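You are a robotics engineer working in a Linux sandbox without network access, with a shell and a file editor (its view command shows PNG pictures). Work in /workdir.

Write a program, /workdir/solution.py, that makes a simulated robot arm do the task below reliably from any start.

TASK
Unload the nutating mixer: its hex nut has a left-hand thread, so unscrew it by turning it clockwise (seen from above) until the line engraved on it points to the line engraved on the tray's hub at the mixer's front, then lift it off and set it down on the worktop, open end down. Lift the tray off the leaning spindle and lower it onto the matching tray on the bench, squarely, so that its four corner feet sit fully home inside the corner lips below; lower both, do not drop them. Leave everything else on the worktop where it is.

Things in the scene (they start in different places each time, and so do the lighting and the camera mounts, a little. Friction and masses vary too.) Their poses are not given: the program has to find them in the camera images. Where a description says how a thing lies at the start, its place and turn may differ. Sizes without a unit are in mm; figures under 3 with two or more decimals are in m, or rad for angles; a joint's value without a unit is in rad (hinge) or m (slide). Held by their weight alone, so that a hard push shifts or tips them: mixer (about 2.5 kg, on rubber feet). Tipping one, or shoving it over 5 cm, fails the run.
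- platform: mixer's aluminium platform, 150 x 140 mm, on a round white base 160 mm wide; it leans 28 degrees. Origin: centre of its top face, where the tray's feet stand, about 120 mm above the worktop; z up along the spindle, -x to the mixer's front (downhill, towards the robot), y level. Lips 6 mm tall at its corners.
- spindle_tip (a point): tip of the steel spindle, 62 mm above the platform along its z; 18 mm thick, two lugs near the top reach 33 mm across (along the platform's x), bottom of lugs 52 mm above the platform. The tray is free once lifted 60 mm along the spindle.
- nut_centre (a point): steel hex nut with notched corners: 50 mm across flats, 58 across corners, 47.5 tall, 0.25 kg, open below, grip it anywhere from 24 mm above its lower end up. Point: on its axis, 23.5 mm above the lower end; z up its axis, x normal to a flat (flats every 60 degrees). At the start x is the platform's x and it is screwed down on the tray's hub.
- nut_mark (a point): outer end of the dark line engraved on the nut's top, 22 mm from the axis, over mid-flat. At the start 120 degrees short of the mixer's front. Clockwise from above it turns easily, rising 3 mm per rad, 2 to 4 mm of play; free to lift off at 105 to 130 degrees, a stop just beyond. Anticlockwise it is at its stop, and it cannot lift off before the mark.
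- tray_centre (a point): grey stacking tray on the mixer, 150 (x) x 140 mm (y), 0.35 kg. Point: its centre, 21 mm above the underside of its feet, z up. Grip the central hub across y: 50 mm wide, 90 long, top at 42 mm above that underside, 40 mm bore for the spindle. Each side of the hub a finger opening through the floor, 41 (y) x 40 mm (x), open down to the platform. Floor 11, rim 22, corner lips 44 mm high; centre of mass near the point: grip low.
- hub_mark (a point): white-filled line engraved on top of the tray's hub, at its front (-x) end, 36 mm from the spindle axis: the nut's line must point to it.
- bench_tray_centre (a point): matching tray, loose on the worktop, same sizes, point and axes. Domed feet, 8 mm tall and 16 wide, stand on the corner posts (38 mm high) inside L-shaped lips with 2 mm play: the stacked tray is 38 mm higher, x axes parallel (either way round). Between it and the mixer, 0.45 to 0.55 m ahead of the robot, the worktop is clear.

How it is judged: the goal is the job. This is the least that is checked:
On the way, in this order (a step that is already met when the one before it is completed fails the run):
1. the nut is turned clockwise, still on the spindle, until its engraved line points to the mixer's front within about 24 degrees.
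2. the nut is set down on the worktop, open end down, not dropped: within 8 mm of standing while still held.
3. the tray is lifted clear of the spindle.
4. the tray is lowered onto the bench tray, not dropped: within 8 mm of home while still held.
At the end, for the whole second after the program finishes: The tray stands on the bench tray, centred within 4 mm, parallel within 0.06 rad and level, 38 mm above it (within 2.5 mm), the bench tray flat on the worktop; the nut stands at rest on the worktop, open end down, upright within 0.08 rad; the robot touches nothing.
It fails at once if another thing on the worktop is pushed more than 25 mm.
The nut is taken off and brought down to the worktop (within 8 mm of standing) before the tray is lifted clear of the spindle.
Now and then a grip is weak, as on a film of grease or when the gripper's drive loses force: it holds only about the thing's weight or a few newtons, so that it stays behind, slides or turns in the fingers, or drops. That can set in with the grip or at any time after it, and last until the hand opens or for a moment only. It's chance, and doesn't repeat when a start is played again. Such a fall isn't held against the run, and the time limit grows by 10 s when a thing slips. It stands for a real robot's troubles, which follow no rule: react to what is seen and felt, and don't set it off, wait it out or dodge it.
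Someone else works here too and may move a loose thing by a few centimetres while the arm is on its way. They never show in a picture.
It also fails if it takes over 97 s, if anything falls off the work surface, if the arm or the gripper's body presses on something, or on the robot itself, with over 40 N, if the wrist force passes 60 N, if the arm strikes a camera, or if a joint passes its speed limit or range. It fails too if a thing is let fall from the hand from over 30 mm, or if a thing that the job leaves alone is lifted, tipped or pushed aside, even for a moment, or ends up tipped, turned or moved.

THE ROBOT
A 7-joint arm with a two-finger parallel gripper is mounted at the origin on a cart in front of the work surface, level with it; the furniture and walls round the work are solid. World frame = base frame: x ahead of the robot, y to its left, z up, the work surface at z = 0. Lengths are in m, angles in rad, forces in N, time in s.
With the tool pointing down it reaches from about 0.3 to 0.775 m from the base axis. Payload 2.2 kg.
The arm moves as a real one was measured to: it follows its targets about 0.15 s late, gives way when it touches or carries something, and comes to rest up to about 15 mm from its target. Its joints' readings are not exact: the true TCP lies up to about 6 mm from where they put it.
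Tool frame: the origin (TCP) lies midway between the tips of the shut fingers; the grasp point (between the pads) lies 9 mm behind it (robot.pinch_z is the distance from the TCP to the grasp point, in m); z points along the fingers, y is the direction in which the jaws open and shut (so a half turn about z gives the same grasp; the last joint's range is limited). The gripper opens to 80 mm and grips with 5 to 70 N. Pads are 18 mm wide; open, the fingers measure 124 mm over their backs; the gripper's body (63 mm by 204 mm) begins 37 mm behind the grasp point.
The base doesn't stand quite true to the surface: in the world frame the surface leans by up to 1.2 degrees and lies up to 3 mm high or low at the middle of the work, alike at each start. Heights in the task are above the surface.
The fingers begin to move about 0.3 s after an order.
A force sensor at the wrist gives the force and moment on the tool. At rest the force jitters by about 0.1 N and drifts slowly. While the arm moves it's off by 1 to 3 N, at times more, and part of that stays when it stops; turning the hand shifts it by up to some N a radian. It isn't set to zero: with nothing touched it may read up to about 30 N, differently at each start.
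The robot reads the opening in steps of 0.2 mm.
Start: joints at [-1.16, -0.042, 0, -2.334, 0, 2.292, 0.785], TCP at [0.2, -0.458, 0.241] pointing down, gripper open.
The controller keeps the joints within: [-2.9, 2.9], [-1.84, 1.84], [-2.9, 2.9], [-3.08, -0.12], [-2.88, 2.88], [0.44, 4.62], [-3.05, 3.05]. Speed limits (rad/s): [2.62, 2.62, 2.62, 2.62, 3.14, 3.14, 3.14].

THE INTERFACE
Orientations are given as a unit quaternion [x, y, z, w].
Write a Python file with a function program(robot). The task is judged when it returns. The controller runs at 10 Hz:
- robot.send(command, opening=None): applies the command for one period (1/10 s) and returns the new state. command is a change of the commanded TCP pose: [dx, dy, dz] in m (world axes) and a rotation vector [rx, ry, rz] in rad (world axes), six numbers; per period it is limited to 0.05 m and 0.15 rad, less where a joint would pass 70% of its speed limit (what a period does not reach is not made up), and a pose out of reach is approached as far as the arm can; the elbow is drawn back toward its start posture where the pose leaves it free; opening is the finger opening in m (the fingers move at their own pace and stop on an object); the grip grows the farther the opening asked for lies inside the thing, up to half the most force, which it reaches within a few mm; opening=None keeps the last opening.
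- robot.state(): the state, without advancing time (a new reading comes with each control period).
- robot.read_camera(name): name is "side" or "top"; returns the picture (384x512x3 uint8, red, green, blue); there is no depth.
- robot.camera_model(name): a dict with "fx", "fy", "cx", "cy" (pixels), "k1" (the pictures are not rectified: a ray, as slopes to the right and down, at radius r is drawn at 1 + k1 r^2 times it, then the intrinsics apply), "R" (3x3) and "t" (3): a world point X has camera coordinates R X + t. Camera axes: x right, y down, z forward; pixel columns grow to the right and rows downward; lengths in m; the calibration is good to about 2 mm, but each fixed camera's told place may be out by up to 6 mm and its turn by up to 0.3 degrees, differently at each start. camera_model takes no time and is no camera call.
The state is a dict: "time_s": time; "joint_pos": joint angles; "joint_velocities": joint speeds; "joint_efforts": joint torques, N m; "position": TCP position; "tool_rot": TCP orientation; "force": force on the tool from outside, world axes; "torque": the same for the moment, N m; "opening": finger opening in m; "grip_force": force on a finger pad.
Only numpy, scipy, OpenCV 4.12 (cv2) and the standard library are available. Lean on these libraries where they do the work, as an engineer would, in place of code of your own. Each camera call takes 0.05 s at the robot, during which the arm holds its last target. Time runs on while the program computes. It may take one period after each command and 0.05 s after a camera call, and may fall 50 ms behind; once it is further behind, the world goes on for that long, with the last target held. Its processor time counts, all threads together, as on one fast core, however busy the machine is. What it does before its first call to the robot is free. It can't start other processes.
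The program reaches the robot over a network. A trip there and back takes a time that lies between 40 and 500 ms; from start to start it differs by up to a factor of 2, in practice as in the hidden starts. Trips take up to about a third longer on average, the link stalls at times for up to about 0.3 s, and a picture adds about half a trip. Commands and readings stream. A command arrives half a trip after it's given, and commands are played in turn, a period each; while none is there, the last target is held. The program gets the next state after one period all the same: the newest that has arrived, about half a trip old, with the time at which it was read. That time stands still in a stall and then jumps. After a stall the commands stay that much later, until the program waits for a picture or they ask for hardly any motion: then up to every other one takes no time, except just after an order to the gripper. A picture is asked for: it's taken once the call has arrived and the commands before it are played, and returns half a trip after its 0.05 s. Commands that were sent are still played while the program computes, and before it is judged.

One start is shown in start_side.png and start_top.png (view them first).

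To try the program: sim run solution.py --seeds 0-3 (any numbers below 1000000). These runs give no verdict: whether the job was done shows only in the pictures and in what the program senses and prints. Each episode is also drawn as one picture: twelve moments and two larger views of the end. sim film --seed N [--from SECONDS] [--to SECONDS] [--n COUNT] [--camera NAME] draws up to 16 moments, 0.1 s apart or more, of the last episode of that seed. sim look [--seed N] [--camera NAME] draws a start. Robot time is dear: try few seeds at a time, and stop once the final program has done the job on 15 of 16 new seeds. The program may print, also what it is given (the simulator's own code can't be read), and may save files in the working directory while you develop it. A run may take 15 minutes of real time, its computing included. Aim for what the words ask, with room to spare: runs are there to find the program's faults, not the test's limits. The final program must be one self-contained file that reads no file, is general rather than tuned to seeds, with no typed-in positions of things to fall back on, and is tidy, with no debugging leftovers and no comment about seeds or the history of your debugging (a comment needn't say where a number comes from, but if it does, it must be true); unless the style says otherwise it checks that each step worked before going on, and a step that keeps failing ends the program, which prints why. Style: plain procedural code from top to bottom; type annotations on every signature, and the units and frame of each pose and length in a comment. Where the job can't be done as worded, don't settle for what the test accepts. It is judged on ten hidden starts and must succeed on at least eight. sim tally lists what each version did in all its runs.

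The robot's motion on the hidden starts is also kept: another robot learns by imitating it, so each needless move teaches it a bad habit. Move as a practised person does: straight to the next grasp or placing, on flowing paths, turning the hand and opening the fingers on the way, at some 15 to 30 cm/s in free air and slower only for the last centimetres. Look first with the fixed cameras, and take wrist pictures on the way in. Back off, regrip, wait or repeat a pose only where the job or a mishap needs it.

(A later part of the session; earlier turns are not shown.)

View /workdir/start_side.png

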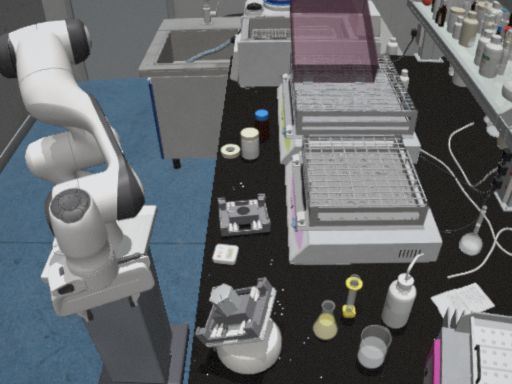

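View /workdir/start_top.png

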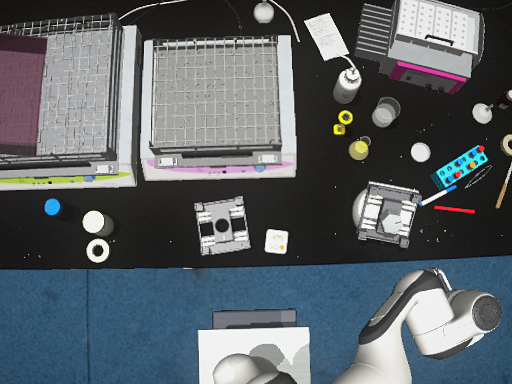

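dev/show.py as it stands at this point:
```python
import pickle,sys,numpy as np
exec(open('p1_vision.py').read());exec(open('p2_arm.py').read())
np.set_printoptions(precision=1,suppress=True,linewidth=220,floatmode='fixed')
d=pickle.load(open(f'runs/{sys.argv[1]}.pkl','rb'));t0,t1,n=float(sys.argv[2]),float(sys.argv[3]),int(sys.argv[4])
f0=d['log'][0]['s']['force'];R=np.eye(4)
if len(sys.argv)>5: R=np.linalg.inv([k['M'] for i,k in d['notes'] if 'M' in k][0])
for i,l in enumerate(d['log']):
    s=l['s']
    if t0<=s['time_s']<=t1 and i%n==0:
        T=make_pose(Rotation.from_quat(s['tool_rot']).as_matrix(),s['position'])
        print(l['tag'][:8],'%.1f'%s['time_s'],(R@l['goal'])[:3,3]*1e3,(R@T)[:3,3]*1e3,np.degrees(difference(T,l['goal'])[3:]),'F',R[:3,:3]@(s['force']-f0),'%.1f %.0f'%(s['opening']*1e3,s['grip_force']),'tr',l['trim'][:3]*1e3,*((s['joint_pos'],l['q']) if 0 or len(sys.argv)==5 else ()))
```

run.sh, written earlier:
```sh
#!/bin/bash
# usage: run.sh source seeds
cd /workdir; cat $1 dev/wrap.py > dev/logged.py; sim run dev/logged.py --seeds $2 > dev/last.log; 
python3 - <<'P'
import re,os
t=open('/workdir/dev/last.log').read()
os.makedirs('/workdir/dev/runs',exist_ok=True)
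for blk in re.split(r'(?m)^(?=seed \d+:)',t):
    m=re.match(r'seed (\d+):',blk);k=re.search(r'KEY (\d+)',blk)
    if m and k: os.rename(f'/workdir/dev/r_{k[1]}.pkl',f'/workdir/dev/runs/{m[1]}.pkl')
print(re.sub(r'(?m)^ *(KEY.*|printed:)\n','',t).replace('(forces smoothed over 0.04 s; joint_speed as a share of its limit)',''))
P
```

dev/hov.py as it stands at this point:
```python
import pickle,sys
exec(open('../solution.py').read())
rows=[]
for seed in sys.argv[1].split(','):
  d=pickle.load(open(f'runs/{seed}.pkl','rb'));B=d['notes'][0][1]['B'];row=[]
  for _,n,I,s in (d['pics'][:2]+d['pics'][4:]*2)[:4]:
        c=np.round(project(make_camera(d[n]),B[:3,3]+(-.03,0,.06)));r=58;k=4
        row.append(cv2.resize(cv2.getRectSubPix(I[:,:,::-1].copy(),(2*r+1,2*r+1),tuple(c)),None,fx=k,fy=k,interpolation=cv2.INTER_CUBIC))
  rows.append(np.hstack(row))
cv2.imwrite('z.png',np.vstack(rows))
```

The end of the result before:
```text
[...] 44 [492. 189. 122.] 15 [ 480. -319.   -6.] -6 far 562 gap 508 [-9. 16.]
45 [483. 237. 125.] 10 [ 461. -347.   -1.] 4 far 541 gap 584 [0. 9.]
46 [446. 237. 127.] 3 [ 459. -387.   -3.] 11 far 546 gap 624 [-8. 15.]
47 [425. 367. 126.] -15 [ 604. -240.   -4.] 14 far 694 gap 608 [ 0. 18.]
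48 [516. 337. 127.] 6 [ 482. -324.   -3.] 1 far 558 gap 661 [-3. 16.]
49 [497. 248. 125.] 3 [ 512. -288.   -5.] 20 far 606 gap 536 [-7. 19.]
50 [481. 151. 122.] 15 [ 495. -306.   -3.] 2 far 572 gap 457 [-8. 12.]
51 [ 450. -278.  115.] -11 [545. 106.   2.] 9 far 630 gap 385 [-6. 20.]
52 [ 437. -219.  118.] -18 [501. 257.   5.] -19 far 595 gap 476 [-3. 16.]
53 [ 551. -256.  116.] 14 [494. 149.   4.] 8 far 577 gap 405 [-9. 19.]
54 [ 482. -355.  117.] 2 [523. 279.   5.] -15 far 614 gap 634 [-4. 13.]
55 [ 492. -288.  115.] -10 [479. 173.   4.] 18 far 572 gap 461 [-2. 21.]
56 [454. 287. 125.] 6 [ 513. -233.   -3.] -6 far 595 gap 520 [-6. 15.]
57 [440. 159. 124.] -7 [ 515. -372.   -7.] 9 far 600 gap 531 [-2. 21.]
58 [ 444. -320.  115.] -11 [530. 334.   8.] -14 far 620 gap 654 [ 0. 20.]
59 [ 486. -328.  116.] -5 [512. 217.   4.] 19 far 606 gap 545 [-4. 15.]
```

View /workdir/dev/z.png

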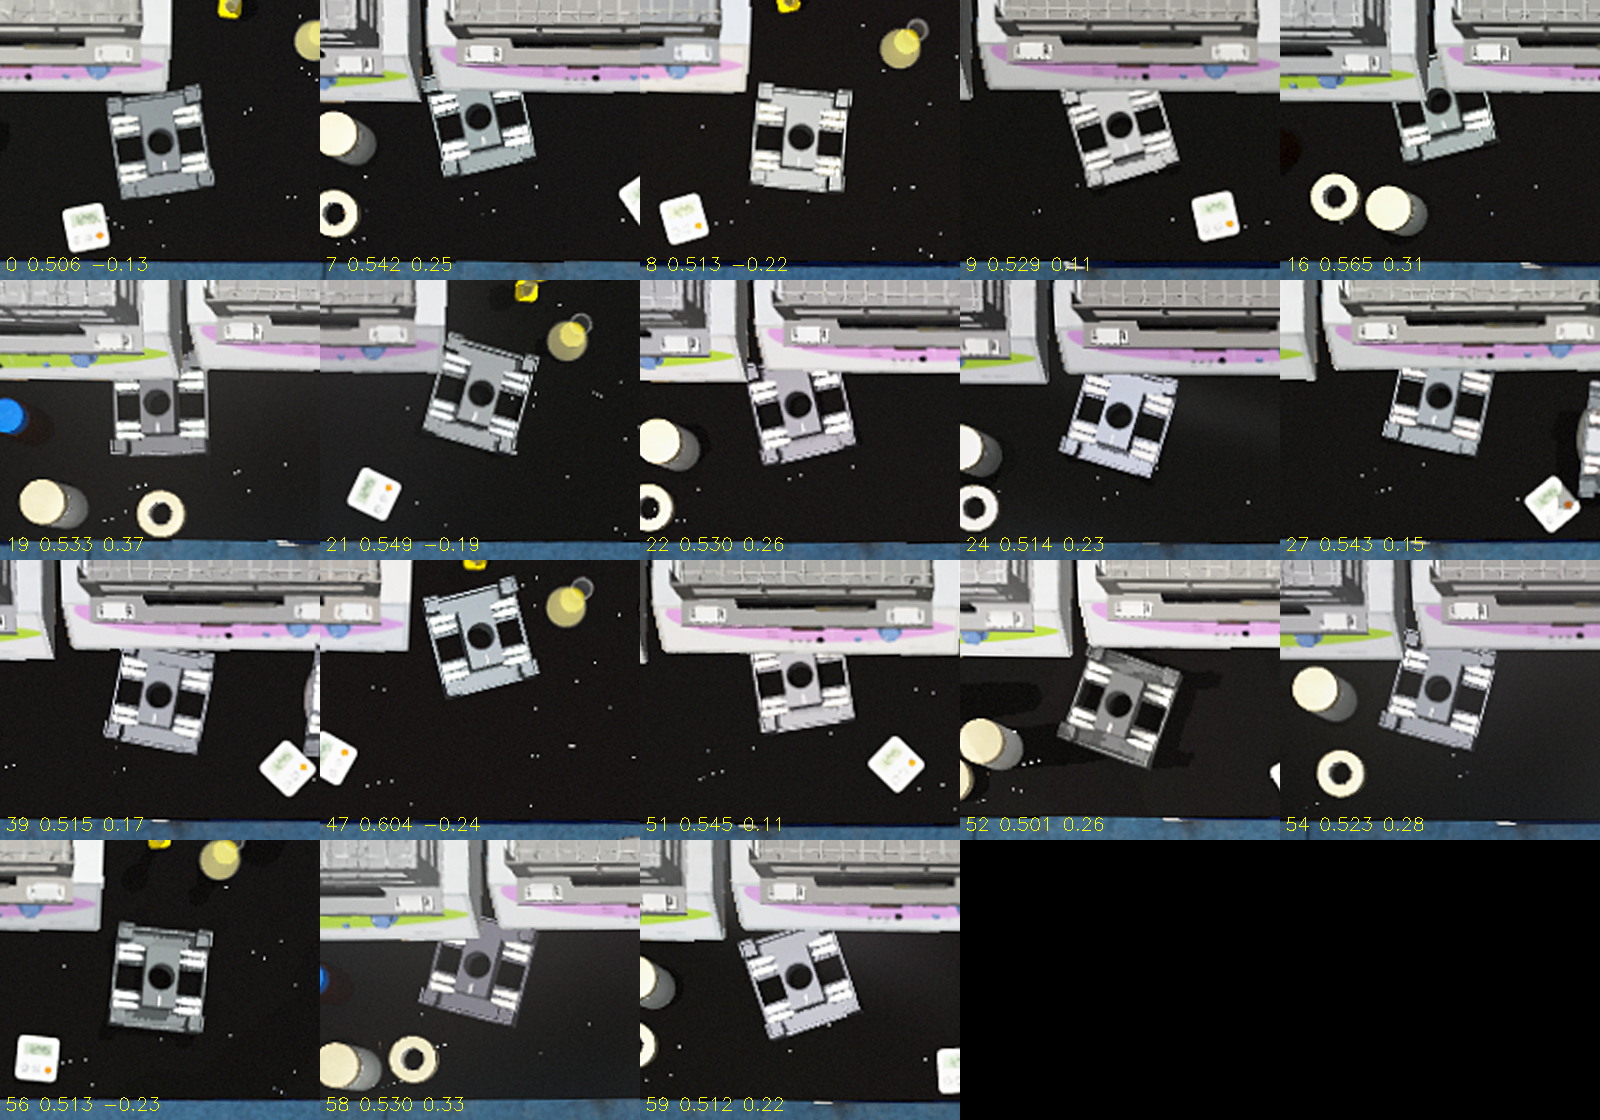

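```bash
cd /workdir/dev; cat > a9.py <<'E'
import pickle,sys,glob
exec(open('../solution.py').read())
np.set_printoptions(precision=1,suppress=True,linewidth=250,floatmode='fixed')
def cases():
  out=[]
  for f in sorted(glob.glob('old/*.pkl'))+sorted(glob.glob('runs/*.pkl')):
    d=pickle.load(open(f,'rb'));N={k:v for i,n in d['notes'] for k,v in n.items()};L=d['log']
    if 'F' in N:
        if f.startswith('runs') or 'held' not in N: continue
        cams={}
        for n,p in zip(('top','side'),N['F']['b']['poses']):
            c=make_camera(d[n]);shift_camera(c,N['B'][:3,3]-p[:3,3]);cams[n]=c
    else: cams=N['cams']
    P=d['pics']
    if len(P)<5 or P[-3][1]!='side' or P[-4][1]!='side' or P[-5][1]!='top' or P[-2][1]!='top': continue
    fin=[make_view(cams[n],I) for _,n,I,st in P[-2:]];hid=arm_bodies({'state':P[-1][3]})
    T=N['B']@shift(z=.038);sc,T=search(fin[:1],TRAY,[T],(.05,.05,0),hid,.002);fi=fit(fin,TRAY,[T,T],hid,(.02,.02,.1));Tf=triangulate(fi,0,T,(1,1,.0005))
    e=[i for i in range(len(L)-1) if L[i]['s']['grip_force']>20 and L[i+1]['s']['grip_force']<=20][-1]
    true=np.linalg.inv(tcp_pose({'state':L[e]['s']}))@Tf;st=P[-3][3];tcp=tcp_pose({'state':st})
    g=[l for l in L[:P[-3][0]] if l['load']==0 and l['s']['grip_force']>20][-1];grip=tcp_pose({'state':g['s']})
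    out.append(dict(name=f,st=st,true=tcp@true,view=make_view(cams['side'],P[-3][2]),back=make_view(cams['side'],P[-4][2]),inM=(np.linalg.inv(grip)@N['M'])[:3,3],inT=true[:3,3],left=N['B'][1,3]>0))
  return out
C=cases();pickle.dump(C,open('cases.pkl','wb'))
for c in C: print(c['name'],c['left'],c['inM']*1e3,c['inT']*1e3,(c['inT']-c['inM'])*1e3)
E
python3 a9.py
cat > a10.py <<'E'
import pickle,sys
exec(open('../solution.py').read())
np.set_printoptions(precision=0,suppress=True,linewidth=250)
C=pickle.load(open('cases.pkl','rb'));rng=np.random.default_rng(0)
def run(name,dbt,sig,reach=(.012,0,.012),err=(0,0,0)):
    E=[];S=[]
    for c in C:
        tcp=tcp_pose({'state':c['st']});hid=arm_bodies({'state':c['st']});v=c['view']
        T=make_pose((tcp@HAND_DOWN)[:3,:3],c['true'][:3,3]+err+rng.normal(size=3)*(.003,0,.002))
        sc,p=search([v],TRAY,[T],reach,hid);f=fit([v],TRAY,[p],hid,dbt,sig);T2=triangulate(f,0,T,(.01,.0007,.012));E.append(difference(T2,c['true'])*1e3);S.append((sc,f['quality'][0]))
    E=np.array(E);print(name,E.mean(0).round(1).tolist(),E.std(0).round(1).tolist());print(E.T[[0,2,4]]);return np.array(S)
S=run('cur',(.005,.08,.012),(1,.6,.6));print(S.T*100)
run('fix',(.0005,.05,.002),(1,.6,.6))
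run('fix2',(.0005,.02,.002),(.7,.5))
run('fix wide',(.0005,.03,.002),(.7,.5),(.014,0,.016),(0,0,-.008))
run('fix wide',(.0005,.03,.002),(.7,.5),(.014,0,.016),(0,0,.008))
E
python3 a10.py
```

```text
old/0.pkl False [-6.3  0.9 24.4] [-7.2 -2.3 28.8] [-0.9 -3.2  4.4]
old/1.pkl True [-5.4 -7.5 23.9] [-7.1 -4.6 22.6] [-1.7  2.9 -1.3]
old/10.pkl False [-8.1 -0.7 23.3] [ -4.3 -10.1  31.2] [ 3.8 -9.4  7.9]
old/11.pkl False [-7.7  3.0 23.9] [-7.7 -3.5 32.1] [ 0.0 -6.5  8.2]
old/2.pkl False [-4.7 -0.8 24.4] [-5.3 -7.3 29.0] [-0.6 -6.5  4.6]
old/3.pkl True [-6.4 -1.1 23.9] [-5.4  4.9 24.8] [1.0 6.0 0.9]
old/4.pkl False [-8.0  5.1 23.4] [-9.9 -2.8 30.5] [-1.9 -7.9  7.1]
old/5.pkl True [-2.4 -3.2 23.6] [-2.4  0.8 24.3] [0.1 4.0 0.7]
old/6.pkl False [-4.5  3.4 23.6] [-5.5 -2.7 26.1] [-1.0 -6.1  2.5]
old/8.pkl False [-7.5  6.5 23.7] [-7.3  0.2 29.1] [ 0.2 -6.2  5.4]
old/9.pkl True [-4.7 -7.5 25.2] [-6.5 -5.7 24.0] [-1.8  1.8 -1.2]
runs/0.pkl False [-3.7 -0.9 23.0] [-2.8 -2.0 26.4] [ 0.9 -1.1  3.4]
runs/12.pkl True [-7.0 -4.2 23.1] [-7.5 -1.6 22.9] [-0.5  2.6 -0.2]
runs/13.pkl True [-6.3 -3.1 21.0] [-8.0 -1.8 20.0] [-1.7  1.3 -1.0]
runs/15.pkl False [-3.4 -2.3 21.9] [-1.7 -6.9 28.9] [ 1.7 -4.6  7.0]
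runs/17.pkl False [-4.8  1.1 23.0] [-4.9 -4.4 29.8] [-0.1 -5.5  6.8]
runs/18.pkl True [-2.6 -8.9 22.3] [-1.5 -6.2 22.3] [ 1.1  2.7 -0.0]
runs/19.pkl True [-9.1 -6.0 35.0] [-9.7 -6.5 33.7] [-0.6 -0.5 -1.3]
runs/2.pkl False [-0.3 -1.7 24.2] [ 0.1 -7.5 27.2] [ 0.4 -5.8  3.0]
runs/7.pkl True [-5.4 -2.3 22.6] [-7.0 -2.5 22.7] [-1.6 -0.2  0.1]
cur [0.1, -0.1, -0.5, -9.1, -8.2, -6.1] [1.1, 0.9, 1.9, 12.9, 12.4, 6.2]
[[  1.  -1.  -0.  -1.   2.  -2.  -0.   1.   0.  -0.   1.   1.   0.   2.  -2.   2.  -1.  -1.   0.   2.]
 [  0.  -1.   0.   1.   2.   1.  -2.  -2.  -1.  -1.  -1.   3.  -0.  -1.   0.   1.  -2.  -7.  -0.  -1.]
 [ -3.  -6.  -3. -10. -14.  -1.  -7.  -9.  -6.  -9. -10.  -5.  -4. -53.   8. -27.  -8.  -2.  -3.   7.]]
[[36. 58. 77. 45. 64. 45. 67. 69. 82. 55. 69. 54. 65. 60. 81. 47. 49. 24. 63. 48.]
 [67. 40. 70. 51. 70. 45. 67. 62. 71. 17. 70. 70. 75. 71. 70. 35. 59. 72. 69. 52.]]
fix [0.3, -0.2, -0.5, -10.8, -12.8, -10.4] [1.1, 0.8, 1.8, 13.3, 12.9, 7.3]
[[  1.  -1.  -0.  -0.   2.  -2.  -0.   1.   0.  -0.   1.   1.   0.   2.  -1.   2.  -0.  -1.   0.   2.]
 [ -0.  -1.   1.   2.  -1.   1.  -1.  -0.   0.  -1.  -0.   2.  -1.   1.   1.   0.  -2.  -7.  -2.  -1.]
 [  0. -11. -10. -26. -20.  -2. -26. -10. -16.  -9. -17.  -3. -10. -54.  -4. -26.  -7.   1.  -8.   3.]]
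fix2 [0.2, -0.1, -0.7, -10.8, -13.6, -10.4] [1.1, 1.0, 1.8, 13.3, 11.9, 7.3]
[[  1.  -1.  -0.  -1.   1.  -2.  -0.   0.   0.  -1.   1.   0.   0.   2.  -1.   2.  -0.  -0.   0.   2.]
 [  1.  -1.  -2.   0.  -1.  -0.   1.  -1.  -0.  -1.  -0.   1.  -1.   2.   0.   1.  -2.  -7.  -2.  -1.]
 [-14. -22.  -6. -17. -13. -14. -22.  -9. -13.  -4. -22.   3.  -9. -51.   7. -23. -10. -20.  -3.  -8.]]
fix wide [0.2, 0.1, -0.9, -10.8, -13.3, -10.4] [1.1, 0.7, 1.5, 13.3, 12.8, 7.3]
[[  1.  -1.  -0.  -1.   2.  -2.  -0.   0.   0.  -1.   1.   0.   0.   2.  -2.   2.  -0.  -0.   0.   2.]
 [  0.  -1.  -1.  -0.  -2.  -1.  -1.  -1.  -1.  -1.   0.   2.  -0.  -2.  -0.   0.  -2.  -6.  -0.  -1.]
 [ -7. -18.  -8. -19. -18.  -7. -23.  -9. -16.  -4. -20.   1.  -9. -54.  11. -29. -12. -12.  -8.  -5.]]
fix wide [0.2, 0.1, -0.7, -10.8, -13.3, -10.4] [1.1, 0.8, 1.7, 13.3, 11.4, 7.3]
[[  1.  -1.  -0.  -1.   2.  -2.  -0.   1.   0.  -0.   1.   0.   0.   2.  -1.   2.  -0.  -0.   0.   2.]
 [  1.  -1.  -1.   0.  -2.  -0.  -0.  -1.  -0.  -1.   2.   1.  -1.  -1.   1.   1.  -3.  -6.  -0.  -1.]
 [ -4. -19.  -7. -19. -18. -10. -23. -10. -15.  -5. -19.   1. -10. -53.  -1. -24.  -8.  -9.  -7.  -6.]]
```

```bash
cd /workdir/dev; python3 show.py 19 12.3 16 1 | cut -c1-220; cat >> a10.py <<'E'
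print('swing')
for sw in (0,.2,-.3,.45):
    R=[]
    for c in C:
        tcp=tcp_pose({'state':c['st']});hid=arm_bodies({'state':c['st']});v=c['view'];pads=tcp@shift(z=-.0088)
        T=make_pose((tcp@HAND_DOWN)[:3,:3],c['true'][:3,3]+rng.normal(size=3)*(.0015,0,.002));T=pads@spin('y',-sw)@np.linalg.inv(pads)@T
        A=np.arange(-4,5)*.13;s=np.array([search([v],TRAY,[shift(z=-.003)@pads@spin('y',a)@np.linalg.inv(pads)@T],(.008,0,.012),hid)[0] for a in A])
        s0=s[4];s[3:6]=0;R.append((100*(s.max()-s0),100*A[s.argmax()]))
    print(sw);print(np.array(R).T)
E
sed -i '/^run(/d;/^S=run/d' a10.py; python3 a10.py
```

```text
reach_fo 12.4 [467.1  22.2 177.4] [478.9  73.8 152.5] [-0.5  3.9  4.2] F [-1.3  1.2 -2.9] 70.0 0 tr [ 1.1 -0.8  1.0] [ 0.2  0.1 -0.1 -2.6 -0.1  2.7  1.1] [ 0.1 -0.1 -0.1 -2.6 -0.1  2.8  1.0]
reach_fo 12.5 [464.8   4.9 191.7] [475.6  49.4 160.9] [-0.6  3.6  3.8] F [-0.8 -0.4 -0.4] 70.0 0 tr [ 1.1 -0.8  1.0] [ 0.2  0.0 -0.1 -2.6 -0.1  2.8  1.0] [ 0.1 -0.1 -0.1 -2.7 -0.1  2.8  1.0]
reach_fo 12.6 [462.6 -11.5 205.8] [472.4  27.7 172.2] [-0.7  3.6  3.5] F [ 1.2 -0.2 -1.2] 70.0 0 tr [ 1.1 -0.8  1.0] [ 0.2 -0.0 -0.1 -2.6 -0.1  2.8  1.0] [ 0.1 -0.2 -0.1 -2.7 -0.1  2.8  1.0]
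reach_fo 12.7 [460.1 -30.0 216.4] [470.1   9.3 186.0] [-0.6  3.5  3.4] F [-0.7 -1.6 -0.7] 70.0 0 tr [ 1.1 -0.8  1.0] [ 0.1 -0.1 -0.1 -2.6 -0.1  2.8  1.0] [ 0.0 -0.2 -0.1 -2.7 -0.1  2.8  1.0]
reach_fo 12.8 [457.1 -52.1 222.3] [468.5  -6.9 200.6] [-0.5  3.5  3.7] F [-0.3 -0.1 -0.3] 70.0 0 tr [ 1.1 -0.8  1.0] [ 0.1 -0.1 -0.1 -2.7 -0.1  2.8  1.0] [ 0.0 -0.2 -0.1 -2.7 -0.1  2.8  0.9]
reach_fo 12.9 [453.7 -77.4 224.3] [466.6 -23.8 214.1] [-0.5  3.8  4.1] F [ 1.4 -2.0 -0.0] 70.0 0 tr [ 1.1 -0.8  1.0] [ 0.1 -0.2 -0.1 -2.7 -0.1  2.8  1.0] [-0.0 -0.2 -0.2 -2.7 -0.1  2.8  0.9]
reach_fo 13.0 [ 450.1 -104.2  224.6] [464.0 -43.9 223.9] [-0.4  4.1  4.4] F [0.6 0.9 0.6] 70.0 0 tr [ 1.1 -0.8  1.0] [ 0.1 -0.2 -0.2 -2.7 -0.1  2.8  0.9] [-0.0 -0.2 -0.2 -2.7 -0.1  2.9  0.8]
reach_fo 13.1 [ 446.6 -130.0  224.3] [461.2 -68.5 228.6] [-0.4  3.8  4.4] F [0.9 1.6 1.2] 70.0 0 tr [ 1.1 -0.8  1.0] [ 0.0 -0.2 -0.2 -2.7 -0.1  2.8  0.9] [-0.0 -0.2 -0.3 -2.8 -0.1  2.9  0.8]
reach_fo 13.2 [ 443.6 -152.6  221.7] [457.1 -96.6 228.7] [-0.6  3.4  4.1] F [ 3.0  2.2 -1.1] 70.0 0 tr [ 1.1 -0.8  1.0] [ 0.0 -0.2 -0.2 -2.7 -0.1  2.9  0.9] [-0.0 -0.2 -0.3 -2.8 -0.0  3.0  0.7]
reach_fo 13.3 [ 441.4 -169.8  215.5] [ 450.6 -123.8  226.3] [-0.8  3.1  3.6] F [-3.0 -0.8 -1.0] 70.0 0 tr [ 1.1 -0.8  1.0] [-0.0 -0.2 -0.3 -2.7 -0.1  2.9  0.8] [ 0.0 -0.2 -0.4 -2.8  0.0  3.0  0.6]
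reach_fo 13.4 [ 440.9 -180.5  205.0] [ 445.5 -147.5  224.0] [-0.9  2.3  2.9] F [-0.1  0.9 -0.3] 70.0 0 tr [ 1.1 -0.8  1.0] [-0.0 -0.2 -0.3 -2.8 -0.1  3.0  0.7] [ 0.1 -0.1 -0.5 -2.8  0.2  3.1  0.5]
reach_fo 13.5 [ 441.5 -183.1  198.3] [ 441.1 -168.8  220.0] [-1.1  1.0  1.8] F [-0.2 -0.7  0.4] 70.0 0 tr [ 1.1 -0.8  1.0] [-0.0 -0.2 -0.4 -2.8 -0.1  3.0  0.7] [ 0.2 -0.1 -0.6 -2.8  0.2  3.1  0.4]
reach_fo 13.6 [ 442.2 -185.7  191.7] [ 438.5 -184.5  213.3] [-1.2  0.2  1.0] F [-0.5 -3.5 -0.3] 70.0 0 tr [ 1.1 -0.8  1.0] [ 0.1 -0.2 -0.5 -2.8  0.0  3.1  0.6] [ 0.3 -0.1 -0.7 -2.7  0.3  3.1  0.3]
reach_fo 13.7 [ 442.9 -186.2  188.4] [ 437.0 -189.8  204.0] [-0.9  0.2  0.6] F [-0.2 -0.8  0.0] 70.0 0 tr [ 1.1 -0.8  1.0] [ 0.1 -0.1 -0.6 -2.8  0.1  3.1  0.5] [ 0.4 -0.1 -0.7 -2.7  0.4  3.2  0.3]
reach_fo 13.8 [ 443.6 -186.7  185.1] [ 438.0 -190.2  196.8] [-0.7  0.1  0.5] F [-0.0  0.1 -0.9] 70.0 0 tr [1.7 0.3 0.6] [ 0.2 -0.1 -0.6 -2.8  0.2  3.1  0.4] [ 0.5 -0.1 -0.8 -2.7  0.5  3.2  0.2]
reach_fo 13.9 [ 444.3 -187.2  181.8] [ 439.7 -188.9  191.4] [-0.4  0.2  0.5] F [ 0.0  0.4 -0.5] 70.0 0 tr [2.3 1.1 0.4] [ 0.3 -0.1 -0.7 -2.8  0.3  3.1  0.4] [ 0.6 -0.1 -0.9 -2.7  0.6  3.2  0.1]
reach_fo 14.0 [ 445.1 -187.7  178.5] [ 441.4 -188.4  187.6] [-0.1  0.2  0.5] F [ 0.2  0.7 -0.3] 70.0 0 tr [2.6 1.6 0.4] [ 0.5 -0.1 -0.8 -2.7  0.4  3.2  0.3] [ 0.7 -0.0 -1.0 -2.7  0.8  3.2  0.0]
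reach_fo 14.1 [ 446.0 -187.9  175.7] [ 442.5 -188.5  183.9] [0.3 0.2 0.5] F [ 1.0  0.6 -0.6] 70.0 0 tr [2.8 1.9 0.4] [ 0.6 -0.1 -0.9 -2.7  0.4  3.2  0.2] [ 0.7 -0.0 -1.0 -2.7  0.9  3.1 -0.1]
reach_fo 14.2 [ 446.9 -188.1  173.0] [ 443.0 -188.1  179.6] [0.7 0.3 0.5] F [ 0.0 -0.2 -0.9] 70.0 0 tr [3.0 2.1 0.4] [ 0.7 -0.1 -1.1 -2.7  0.5  3.2  0.2] [ 0.7  0.0 -1.0 -2.6  1.1  3.1 -0.2]
reach_fo 14.3 [ 448.7 -188.6  167.4] [ 444.3 -187.0  175.8] [1.0 0.4 0.7] F [ 0.4  0.4 -1.0] 70.0 0 tr [3.3 2.2 0.4] [ 0.9 -0.1 -1.2 -2.7  0.6  3.2  0.1] [ 0.7  0.1 -0.9 -2.6  1.2  3.1 -0.4]
reach_fo 14.4 [ 452.4 -189.4  159.1] [ 447.0 -185.9  173.3] [1.1 0.5 0.9] F [-0.7 -0.3 -0.3] 70.0 0 tr [3.5 2.1 0.5] [ 1.1 -0.1 -1.4 -2.7  0.6  3.2  0.1] [ 0.6  0.1 -0.9 -2.6  1.4  3.1 -0.5]
reach_fo 14.5 [ 455.7 -190.2  152.6] [ 449.8 -187.5  172.0] [0.4 0.4 1.3] F [ 0.0  0.5 -0.6] 70.0 0 tr [3.5 1.8 0.5] [ 1.3 -0.1 -1.6 -2.7  0.6  3.2  0.1] [ 0.6  0.2 -0.8 -2.5  1.5  3.0 -0.6]
reach_fo 14.6 [ 458.4 -190.9  147.3] [ 452.7 -190.2  170.5] [-0.5  0.4  1.5] F [-0.2  0.3 -0.9] 70.0 0 tr [3.1 1.7 0.4] [ 1.5 -0.1 -1.8 -2.7  0.5  3.2  0.2] [ 0.6  0.2 -0.8 -2.5  1.5  3.0 -0.6]
reach_fo 14.7 [ 460.6 -191.4  142.9] [ 455.0 -191.6  167.2] [-0.9  0.4  1.4] F [0.1 0.2 0.0] 70.0 0 tr [2.5 1.9 0.2] [ 1.6 -0.1 -2.0 -2.7  0.5  3.2  0.2] [ 0.5  0.2 -0.8 -2.5  1.5  3.0 -0.6]
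reach_fo 14.8 [ 462.2 -191.8  139.6] [ 456.4 -191.5  161.9] [-1.0  0.4  1.2] F [-0.2  0.2  0.4] 70.0 0 tr [ 1.8  2.3 -0.2] [ 1.8 -0.1 -2.1 -2.7  0.4  3.2  0.3] [ 0.5  0.2 -0.7 -2.5  1.6  3.0 -0.6]
reach_fo 14.9 [ 463.2 -192.0  137.7] [ 456.9 -190.5  155.9] [-0.9  0.4  1.0] F [-0.5  0.8 -0.0] 70.0 0 tr [ 1.2  2.6 -0.5] [ 1.9 -0.1 -2.2 -2.7  0.4  3.3  0.3] [ 0.5  0.2 -0.7 -2.5  1.6  3.0 -0.7]
reach_fo 15.0 [ 463.7 -192.1  136.9] [ 456.8 -189.8  150.7] [-0.9  0.4  0.9] F [-0.2  0.9 -0.1] 70.0 0 tr [ 0.9  2.7 -0.7] [ 1.9 -0.1 -2.3 -2.7  0.4  3.3  0.3] [ 0.5  0.2 -0.7 -2.5  1.6  3.0 -0.7]
reach_fo 15.1 [ 463.8 -192.2  136.7] [ 456.9 -190.0  147.6] [-0.9  0.4  0.7] F [0.0 0.6 0.1] 70.0 0 tr [ 0.9  2.6 -0.7] [ 2.0 -0.1 -2.3 -2.7  0.4  3.3  0.3] [ 0.5  0.2 -0.7 -2.5  1.6  3.0 -0.7]
start_cl 15.2 [ 463.8 -192.2  136.7] [ 457.1 -191.6  146.6] [-1.0  0.3  0.5] F [-0.1  0.1 -1.1] 70.0 0 tr [ 1.0  2.5 -0.6] [ 2.0 -0.1 -2.3 -2.7  0.4  3.3  0.3] [ 0.4  0.2 -0.7 -2.5  1.6  3.0 -0.7]
finish_c 15.5 [ 463.8 -192.2  136.7] [ 461.6 -192.0  150.3] [-1.2 -0.3  0.6] F [ 0.1  0.1 -0.5] 62.3 0 tr [ 1.0  2.5 -0.6] [ 2.0 -0.1 -2.3 -2.7  0.4  3.3  0.3] [ 0.4  0.2 -0.6 -2.5  1.6  3.0 -0.7]
finish_c 15.6 [ 463.8 -192.2  136.7] [ 461.5 -192.3  150.3] [-1.2 -0.3  0.6] F [ 0.2 -0.8 -0.1] 52.6 1 tr [ 1.0  2.5 -0.6] [ 2.0 -0.1 -2.3 -2.7  0.4  3.3  0.3] [ 0.4  0.2 -0.6 -2.5  1.6  3.0 -0.7]
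finish_c 15.7 [ 463.8 -192.2  136.7] [ 461.5 -192.6  150.4] [-1.2 -0.3  0.6] F [-0.1 -0.3 -0.8] 49.8 35 tr [ 1.0  2.5 -0.6] [ 2.0 -0.1 -2.3 -2.7  0.4  3.3  0.3] [ 0.4  0.2 -0.6 -2.5  1.6  3.0 -0.7]
finish_c 15.8 [ 463.8 -192.2  136.7] [ 461.5 -192.6  150.4] [-1.2 -0.3  0.5] F [ 0.1 -0.4 -0.7] 49.8 35 tr [ 1.0  2.5 -0.6] [ 2.0 -0.1 -2.3 -2.7  0.4  3.3  0.3] [ 0.4  0.2 -0.6 -2.5  1.6  3.0 -0.7]
lift_tra 15.9 [ 463.7 -192.1  136.9] [ 461.5 -192.6  150.4] [-1.2 -0.3  0.5] F [ 0.1 -1.0 -0.9] 49.8 35 tr [ 1.3  2.5 -2.5] [ 2.0 -0.1 -2.3 -2.7  0.4  3.3  0.3] [ 0.4  0.2 -0.6 -2.5  1.6  3.1 -0.7]
swing
0
[[-17. -25. -21. -18. -27. -13. -21. -24. -30. -26. -16. -26. -22.  -6. -23. -16. -31.  -3. -24. -19.]
 [ 26. -26. -26. -26.  26. -26. -26. -26. -26.  26.  26.  26. -26. -26. -26. -26. -52.  52. -26.  26.]]
0.2
[[19. 15. 19. 11. 15. -3. 18. 15. 27. 22. 29. 22. 15. -2. 21. 12. 22.  5. 16. 18.]
 [26. 26. 26. 26. 26. 26. 26. 26. 26. 26. 26. 26. 26. 26. 26. 26. 26. 26. 26. 26.]]
-0.3
[[ 20.  24.  14.  19.  24.  31.  30.  38.  36.  29.  21.  29.  31.  20.  33.  17.  35.  12.  25.  20.]
 [-26. -26. -26. -26. -26. -39. -26. -26. -26. -26. -26. -26. -26. -39. -26. -26. -26. -39. -26. -26.]]
0.45
[[28. 34. 42. 39. 23. 31. 50. 30. 40. 44. 45. 34. 26. 23. 54. 37. 25. 19. 37. 30.]
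 [52. 39. 52. 39. 39. 39. 52. 39. 52. 52. 52. 52. 39. 39. 52. 52. 39. 39. 52. 52.]]
```

```bash
cd /workdir/dev; cat p2_arm.py
```

```bash
cd /workdir/dev; cat p3_task.py
```

```bash
cd /workdir/dev; cat p1_vision.py; cat wrap.py run.sh show.py
```

```text

# ---------------------------------------------------------------- the arm

PERIOD = 0.1                    # s
# Modified Denavit-Hartenberg rows: a (m), d (m), twist (quarter turns).
LINKS = ((0, 0.333, 0), (0, 0, -1), (0, 0.316, 1), (0.0825, 0, 1), (-0.0825, 0.384, -1), (0, 0, 1),
         (0.088, 0, 1))
TCP_IN_LAST_LINK = shift(z=0.2192) @ spin("z", -np.pi / 4)
HAND_DOWN = spin("x", np.pi)    # TCP axes: fingers along -z, jaws along y
JOINT_STEP = 0.06 * np.array([2.62, 2.62, 2.62, 2.62, 3.14, 3.14, 3.14])    # rad per period
POSTURE_PULL = np.array([0, 0.05, 0.05, 0.05, 0.05, 0.05, 0])               # per period
LAST_JOINT_RANGE = 2.8          # rad either way, with room to spare
# How far each joint stays behind its target: from friction (rad), speed (s) and load (rad per N m).
FRICTION = np.array([0.002, 0.006, 0.002, 0.006, 0.011, 0.0055, 0.018])
EXTRA_LAG = np.array([-0.04, 0.01, -0.045, 0.02, 0.0, 0.065, 0.0])
GIVE = np.array([0.002, 0.002, 0.002, 0.002, 0.015, 0.022, 0.02])
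TRIM_LIMIT = np.array([0.015, 0.015, 0.015, 0.05, 0.05, 0.05])              # m, rad
SMOOTHING = np.array([1, 2, 3, 3, 2, 1]) / 12                               # over six periods

FAST, BRISK, SLOW, CREEP = 0.27, 0.14, 0.06, 0.025      # m/s
TURN_SPEED = 1.25               # rad/s
BUMP_FORCE = 12.0               # N
TOUCH_FORCE = 4.0               # N
GRIP_WIDTH = 0.050              # m, the nut's flats and the tray's hub alike
SQUEEZE, AJAR, WIDE = 0.040, 0.070, 0.080               # m, finger openings

# How a move or a grip can end, worded to follow "the hand".
DONE, TOUCHED = "arrived", "touched down"
BUMPED, MISSED, LOST = "bumped into something", "missed its grip", "lost its hold"


def kinematics(joints: Array) -> tuple[Array, Array, list[Array]]:
    """TCP pose, its 6x7 Jacobian (world axes) and the links' poses, from joint angles (rad)."""
    pose, links = np.eye(4), []
    for (a, d, twist), c, s in zip(LINKS, np.cos(joints), np.sin(joints)):
        flat = 1 - abs(twist)
        pose = pose @ np.array([[c, -s, 0, a], [s * flat, c * flat, -twist, -twist * d],
                                [s * twist, c * twist, flat, flat * d], [0, 0, 0, 1]])
        links.append(pose)
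    tcp, frames = pose @ TCP_IN_LAST_LINK, np.array(links)
    axes = frames[:, :3, 2]
    return tcp, np.c_[np.cross(axes, tcp[:3, 3] - frames[:, :3, 3]), axes].T, links


def predict_joints(joints: Array, goal: Array, posture: Array) -> tuple[Array, Array]:
    """The joints (rad) the controller will pick for a goal pose one period on, and the Jacobian."""
    for pull in (POSTURE_PULL, 0.0):
        tcp, jacobian, _ = kinematics(joints)
        u, s, vt = np.linalg.svd(jacobian)
        joints = (joints + vt[:6].T @ (s / (s * s + 1e-4) * (u.T @ difference(goal, tcp)))
                  + vt[6] * (vt[6] @ (pull * (posture - joints))))
    return joints, jacobian


def make_arm(robot: Any) -> Record:
    state = robot.state()
    joints = np.array(state["joint_pos"])
    tcp = kinematics(joints)[0]
    return {"robot": robot, "state": state,
            "cameras": {name: make_camera(robot.camera_model(name)) for name in ("top", "side")},
            "goals": [tcp] * 8,                     # recent TCP poses wanted, newest last
            "sent": tcp,                            # TCP pose commanded, allowances included
            "joints": joints, "posture": joints,    # rad: predicted now, and at the start
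            "drag": np.zeros(7),                    # -1..1: which way each joint last moved
            "trim": np.zeros(6),                    # m, rad, world axes: learnt allowance
            "load": 0.0,                            # N, weight in the hand
            "forces": [np.array(state["force"])],   # N, world axes, the last readings
            "zero": np.array(state["force"])}       # N, world axes, reading with nothing touched


def tcp_pose(arm: Record) -> Array:
    """Measured TCP pose."""
    state = arm["state"]
    return make_pose(Rotation.from_quat(state["tool_rot"]).as_matrix(), state["position"])


def felt_force(arm: Record) -> Array:
    """Force on the hand (N, world axes), averaged over two periods."""
    return np.mean(arm["forces"], axis=0) - arm["zero"]


def path_error(arm: Record) -> Array:
    """Twist (m, rad) from the measured TCP to the nearest point of the path it should have reached."""
    tcp = tcp_pose(arm)
    errors = np.array([difference(goal, tcp) for goal in arm["goals"][-7:-2]])
    between = np.linspace(errors[:-1], errors[1:], 12).reshape(-1, 6)
    return between[np.linalg.norm(between * (1, 1, 1, 0.1, 0.1, 0.1), axis=1).argmin()]


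def step(arm: Record, goal: Array, opening: Optional[float] = None, free: bool = False) -> None:
    """Steer the TCP to a goal pose for a period (more if a joint would hurry), allowing for
    friction, lag and load. In slow, free motion the remaining error is trimmed away."""
    last = arm["goals"][-1]
    joints, jacobian = predict_joints(arm["joints"], goal, arm["posture"])
    change, twist = joints - arm["joints"], difference(goal, last)
    if (np.abs(change) > JOINT_STEP).any() and norm(twist) > 0.002:
        step(arm, moved(last, twist / 2), opening, free)
        step(arm, goal, opening, free)
        return
    recent = difference(goal, arm["goals"][-6])
    if free and norm(recent[:3]) < 0.06 and norm(recent[3:]) < 0.15:
        arm["trim"] = np.clip(arm["trim"] + 0.14 * path_error(arm), -TRIM_LIMIT, TRIM_LIMIT)
    arm["drag"] = np.clip(arm["drag"] + change / 0.002, -1, 1)
    behind = FRICTION * arm["drag"] + EXTRA_LAG * change / PERIOD + GIVE * jacobian[2] * arm["load"]
    command = difference(moved(goal, jacobian @ behind + arm["trim"]), arm["sent"])
    command /= max(1, norm(command[:3]) / 0.049, norm(command[3:]) / 0.148)
    arm["state"] = arm["robot"].send(command, opening)
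    arm["sent"], arm["joints"] = moved(arm["sent"], command), joints
    arm["goals"] = arm["goals"][1:] + [goal]
    arm["forces"] = [arm["forces"][-1], np.array(arm["state"]["force"])]


def plan(start: Array, legs: list[Leg]) -> list[Array]:
    """TCP poses, one to a period, along straight legs; smoothing in time rounds corners and ends."""
    corners, times = [start], [0.0]
    for pose, speed in legs:
        twist = difference(pose, corners[-1])
        corners.append(pose)
        times.append(times[-1] + max(norm(twist[:3]) / speed, norm(twist[3:]) / TURN_SPEED, 0.01))
    corners, width = np.array(corners), len(SMOOTHING)
    ticks = np.clip(PERIOD * np.arange(2 - width, times[-1] / PERIOD + width), 0, times[-1])
    straight = np.tile(np.eye(4), (len(ticks), 1, 1))
    straight[:, :3, :3] = Slerp(times, Rotation.from_matrix(corners[:, :3, :3]))(ticks).as_matrix()
    straight[:, :3, 3] = make_interp_spline(times, corners[:, :3, 3], k=1)(ticks)
    smooth = np.lib.stride_tricks.sliding_window_view(straight, width, axis=0) @ SMOOTHING
    return [make_pose(Rotation.from_matrix(p[:3, :3]).as_matrix(), p[:3, 3]) for p in smooth]


def give_way(arm: Record, opening: Optional[float] = None) -> None:
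    """Stop pushing: take the place where the TCP is for the goal."""
    step(arm, make_pose(arm["goals"][-1][:3, :3], arm["state"]["position"]), opening)
    arm["goals"] = [arm["goals"][-1]] * len(arm["goals"])


def move(arm: Record, legs: list[Leg], opening: Optional[float] = None,
         touch_below: float = -np.inf) -> str:
    """Follow the legs, and tell how it ended: DONE, LOST the thing in the hand, BUMPED, or, with
    the TCP under the height touch_below (m, world), TOUCHED down."""
    pressed = norm(felt_force(arm))
    for pose in plan(arm["goals"][-1], legs):
        step(arm, pose, opening, free=True)
        force = felt_force(arm)
        pressed = min(pressed, norm(force))
        if arm["load"] and arm["state"]["opening"] < SQUEEZE + 0.004:
            arm["load"] = 0.0
            return LOST
        if arm["state"]["position"][2] < touch_below and force[2] > TOUCH_FORCE:
            return TOUCHED
        if norm(force + (0, 0, arm["load"])) > BUMP_FORCE + max(pressed - 5, 0):
            give_way(arm)
            return BUMPED
    return DONE


def start_closing(arm: Record) -> None:
    """Order the fingers shut; they set off late enough for the force sensor to be zeroed first."""
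    step(arm, arm["goals"][-1], SQUEEZE, free=True)
    arm["zero"] = np.mean(arm["forces"], axis=0)


def finish_closing(arm: Record) -> bool:
    """Wait for the fingers to come to rest; True if they hold something of the right width."""
    for _ in range(12):
        before = arm["state"]
        step(arm, arm["goals"][-1])
        opening = arm["state"]["opening"]
        fresh = arm["state"]["time_s"] > before["time_s"]
        if fresh and abs(opening - before["opening"]) < 0.001 and opening < GRIP_WIDTH + 0.002:
            break
    return abs(opening - GRIP_WIDTH) < 0.003 and arm["state"]["grip_force"] > 0.2


def let_go(arm: Record, opening: float, clear: float = GRIP_WIDTH + 0.003) -> Array:
    """Ease off and open the fingers until they are more than clear (m) apart. Returns the last TCP
    pose measured before they began to open."""
    arm["load"], held_at = 0.0, tcp_pose(arm)
    if arm["state"]["grip_force"] > 0.2:
        give_way(arm, opening)
    for _ in range(15):
        if arm["state"]["opening"] > clear:
            break
        if arm["state"]["grip_force"] > 0.2:
            held_at = tcp_pose(arm)
        step(arm, arm["goals"][-1], opening)
    return held_at


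def look(arm: Record, names: Sequence[str] = ("top", "side")) -> list[Record]:
    pictures = [arm["robot"].read_camera(name) for name in names]
    arm["state"] = arm["robot"].state()
    return [make_view(arm["cameras"][name], picture) for name, picture in zip(names, pictures)]


def arm_bodies(arm: Record) -> list[Body]:
    """Hulls of the forearm, hand and fingers where they are now."""
    tcp, _, links = kinematics(np.array(arm["state"]["joint_pos"]))
    half = 500 * arm["state"]["opening"]        # mm
    fingers = [solid([(x, s * (half + y), z) for x in (-12, 12)
                      for y, z in ((0, 2), (13, 2), (0, -46), (27, -46))], DARK) for s in (-1, 1)]
    return [(HAND + fingers, tcp)] + [(hull, links[i]) for i, hull in LINK_HULLS.items()]


def shift_camera(camera: Record, offset: Array) -> None:
    """Correct the camera's place by an offset (m, world axes)."""
    camera["eye"] = camera["eye"] + offset
    camera["t"] = -camera["R"] @ camera["eye"]
```

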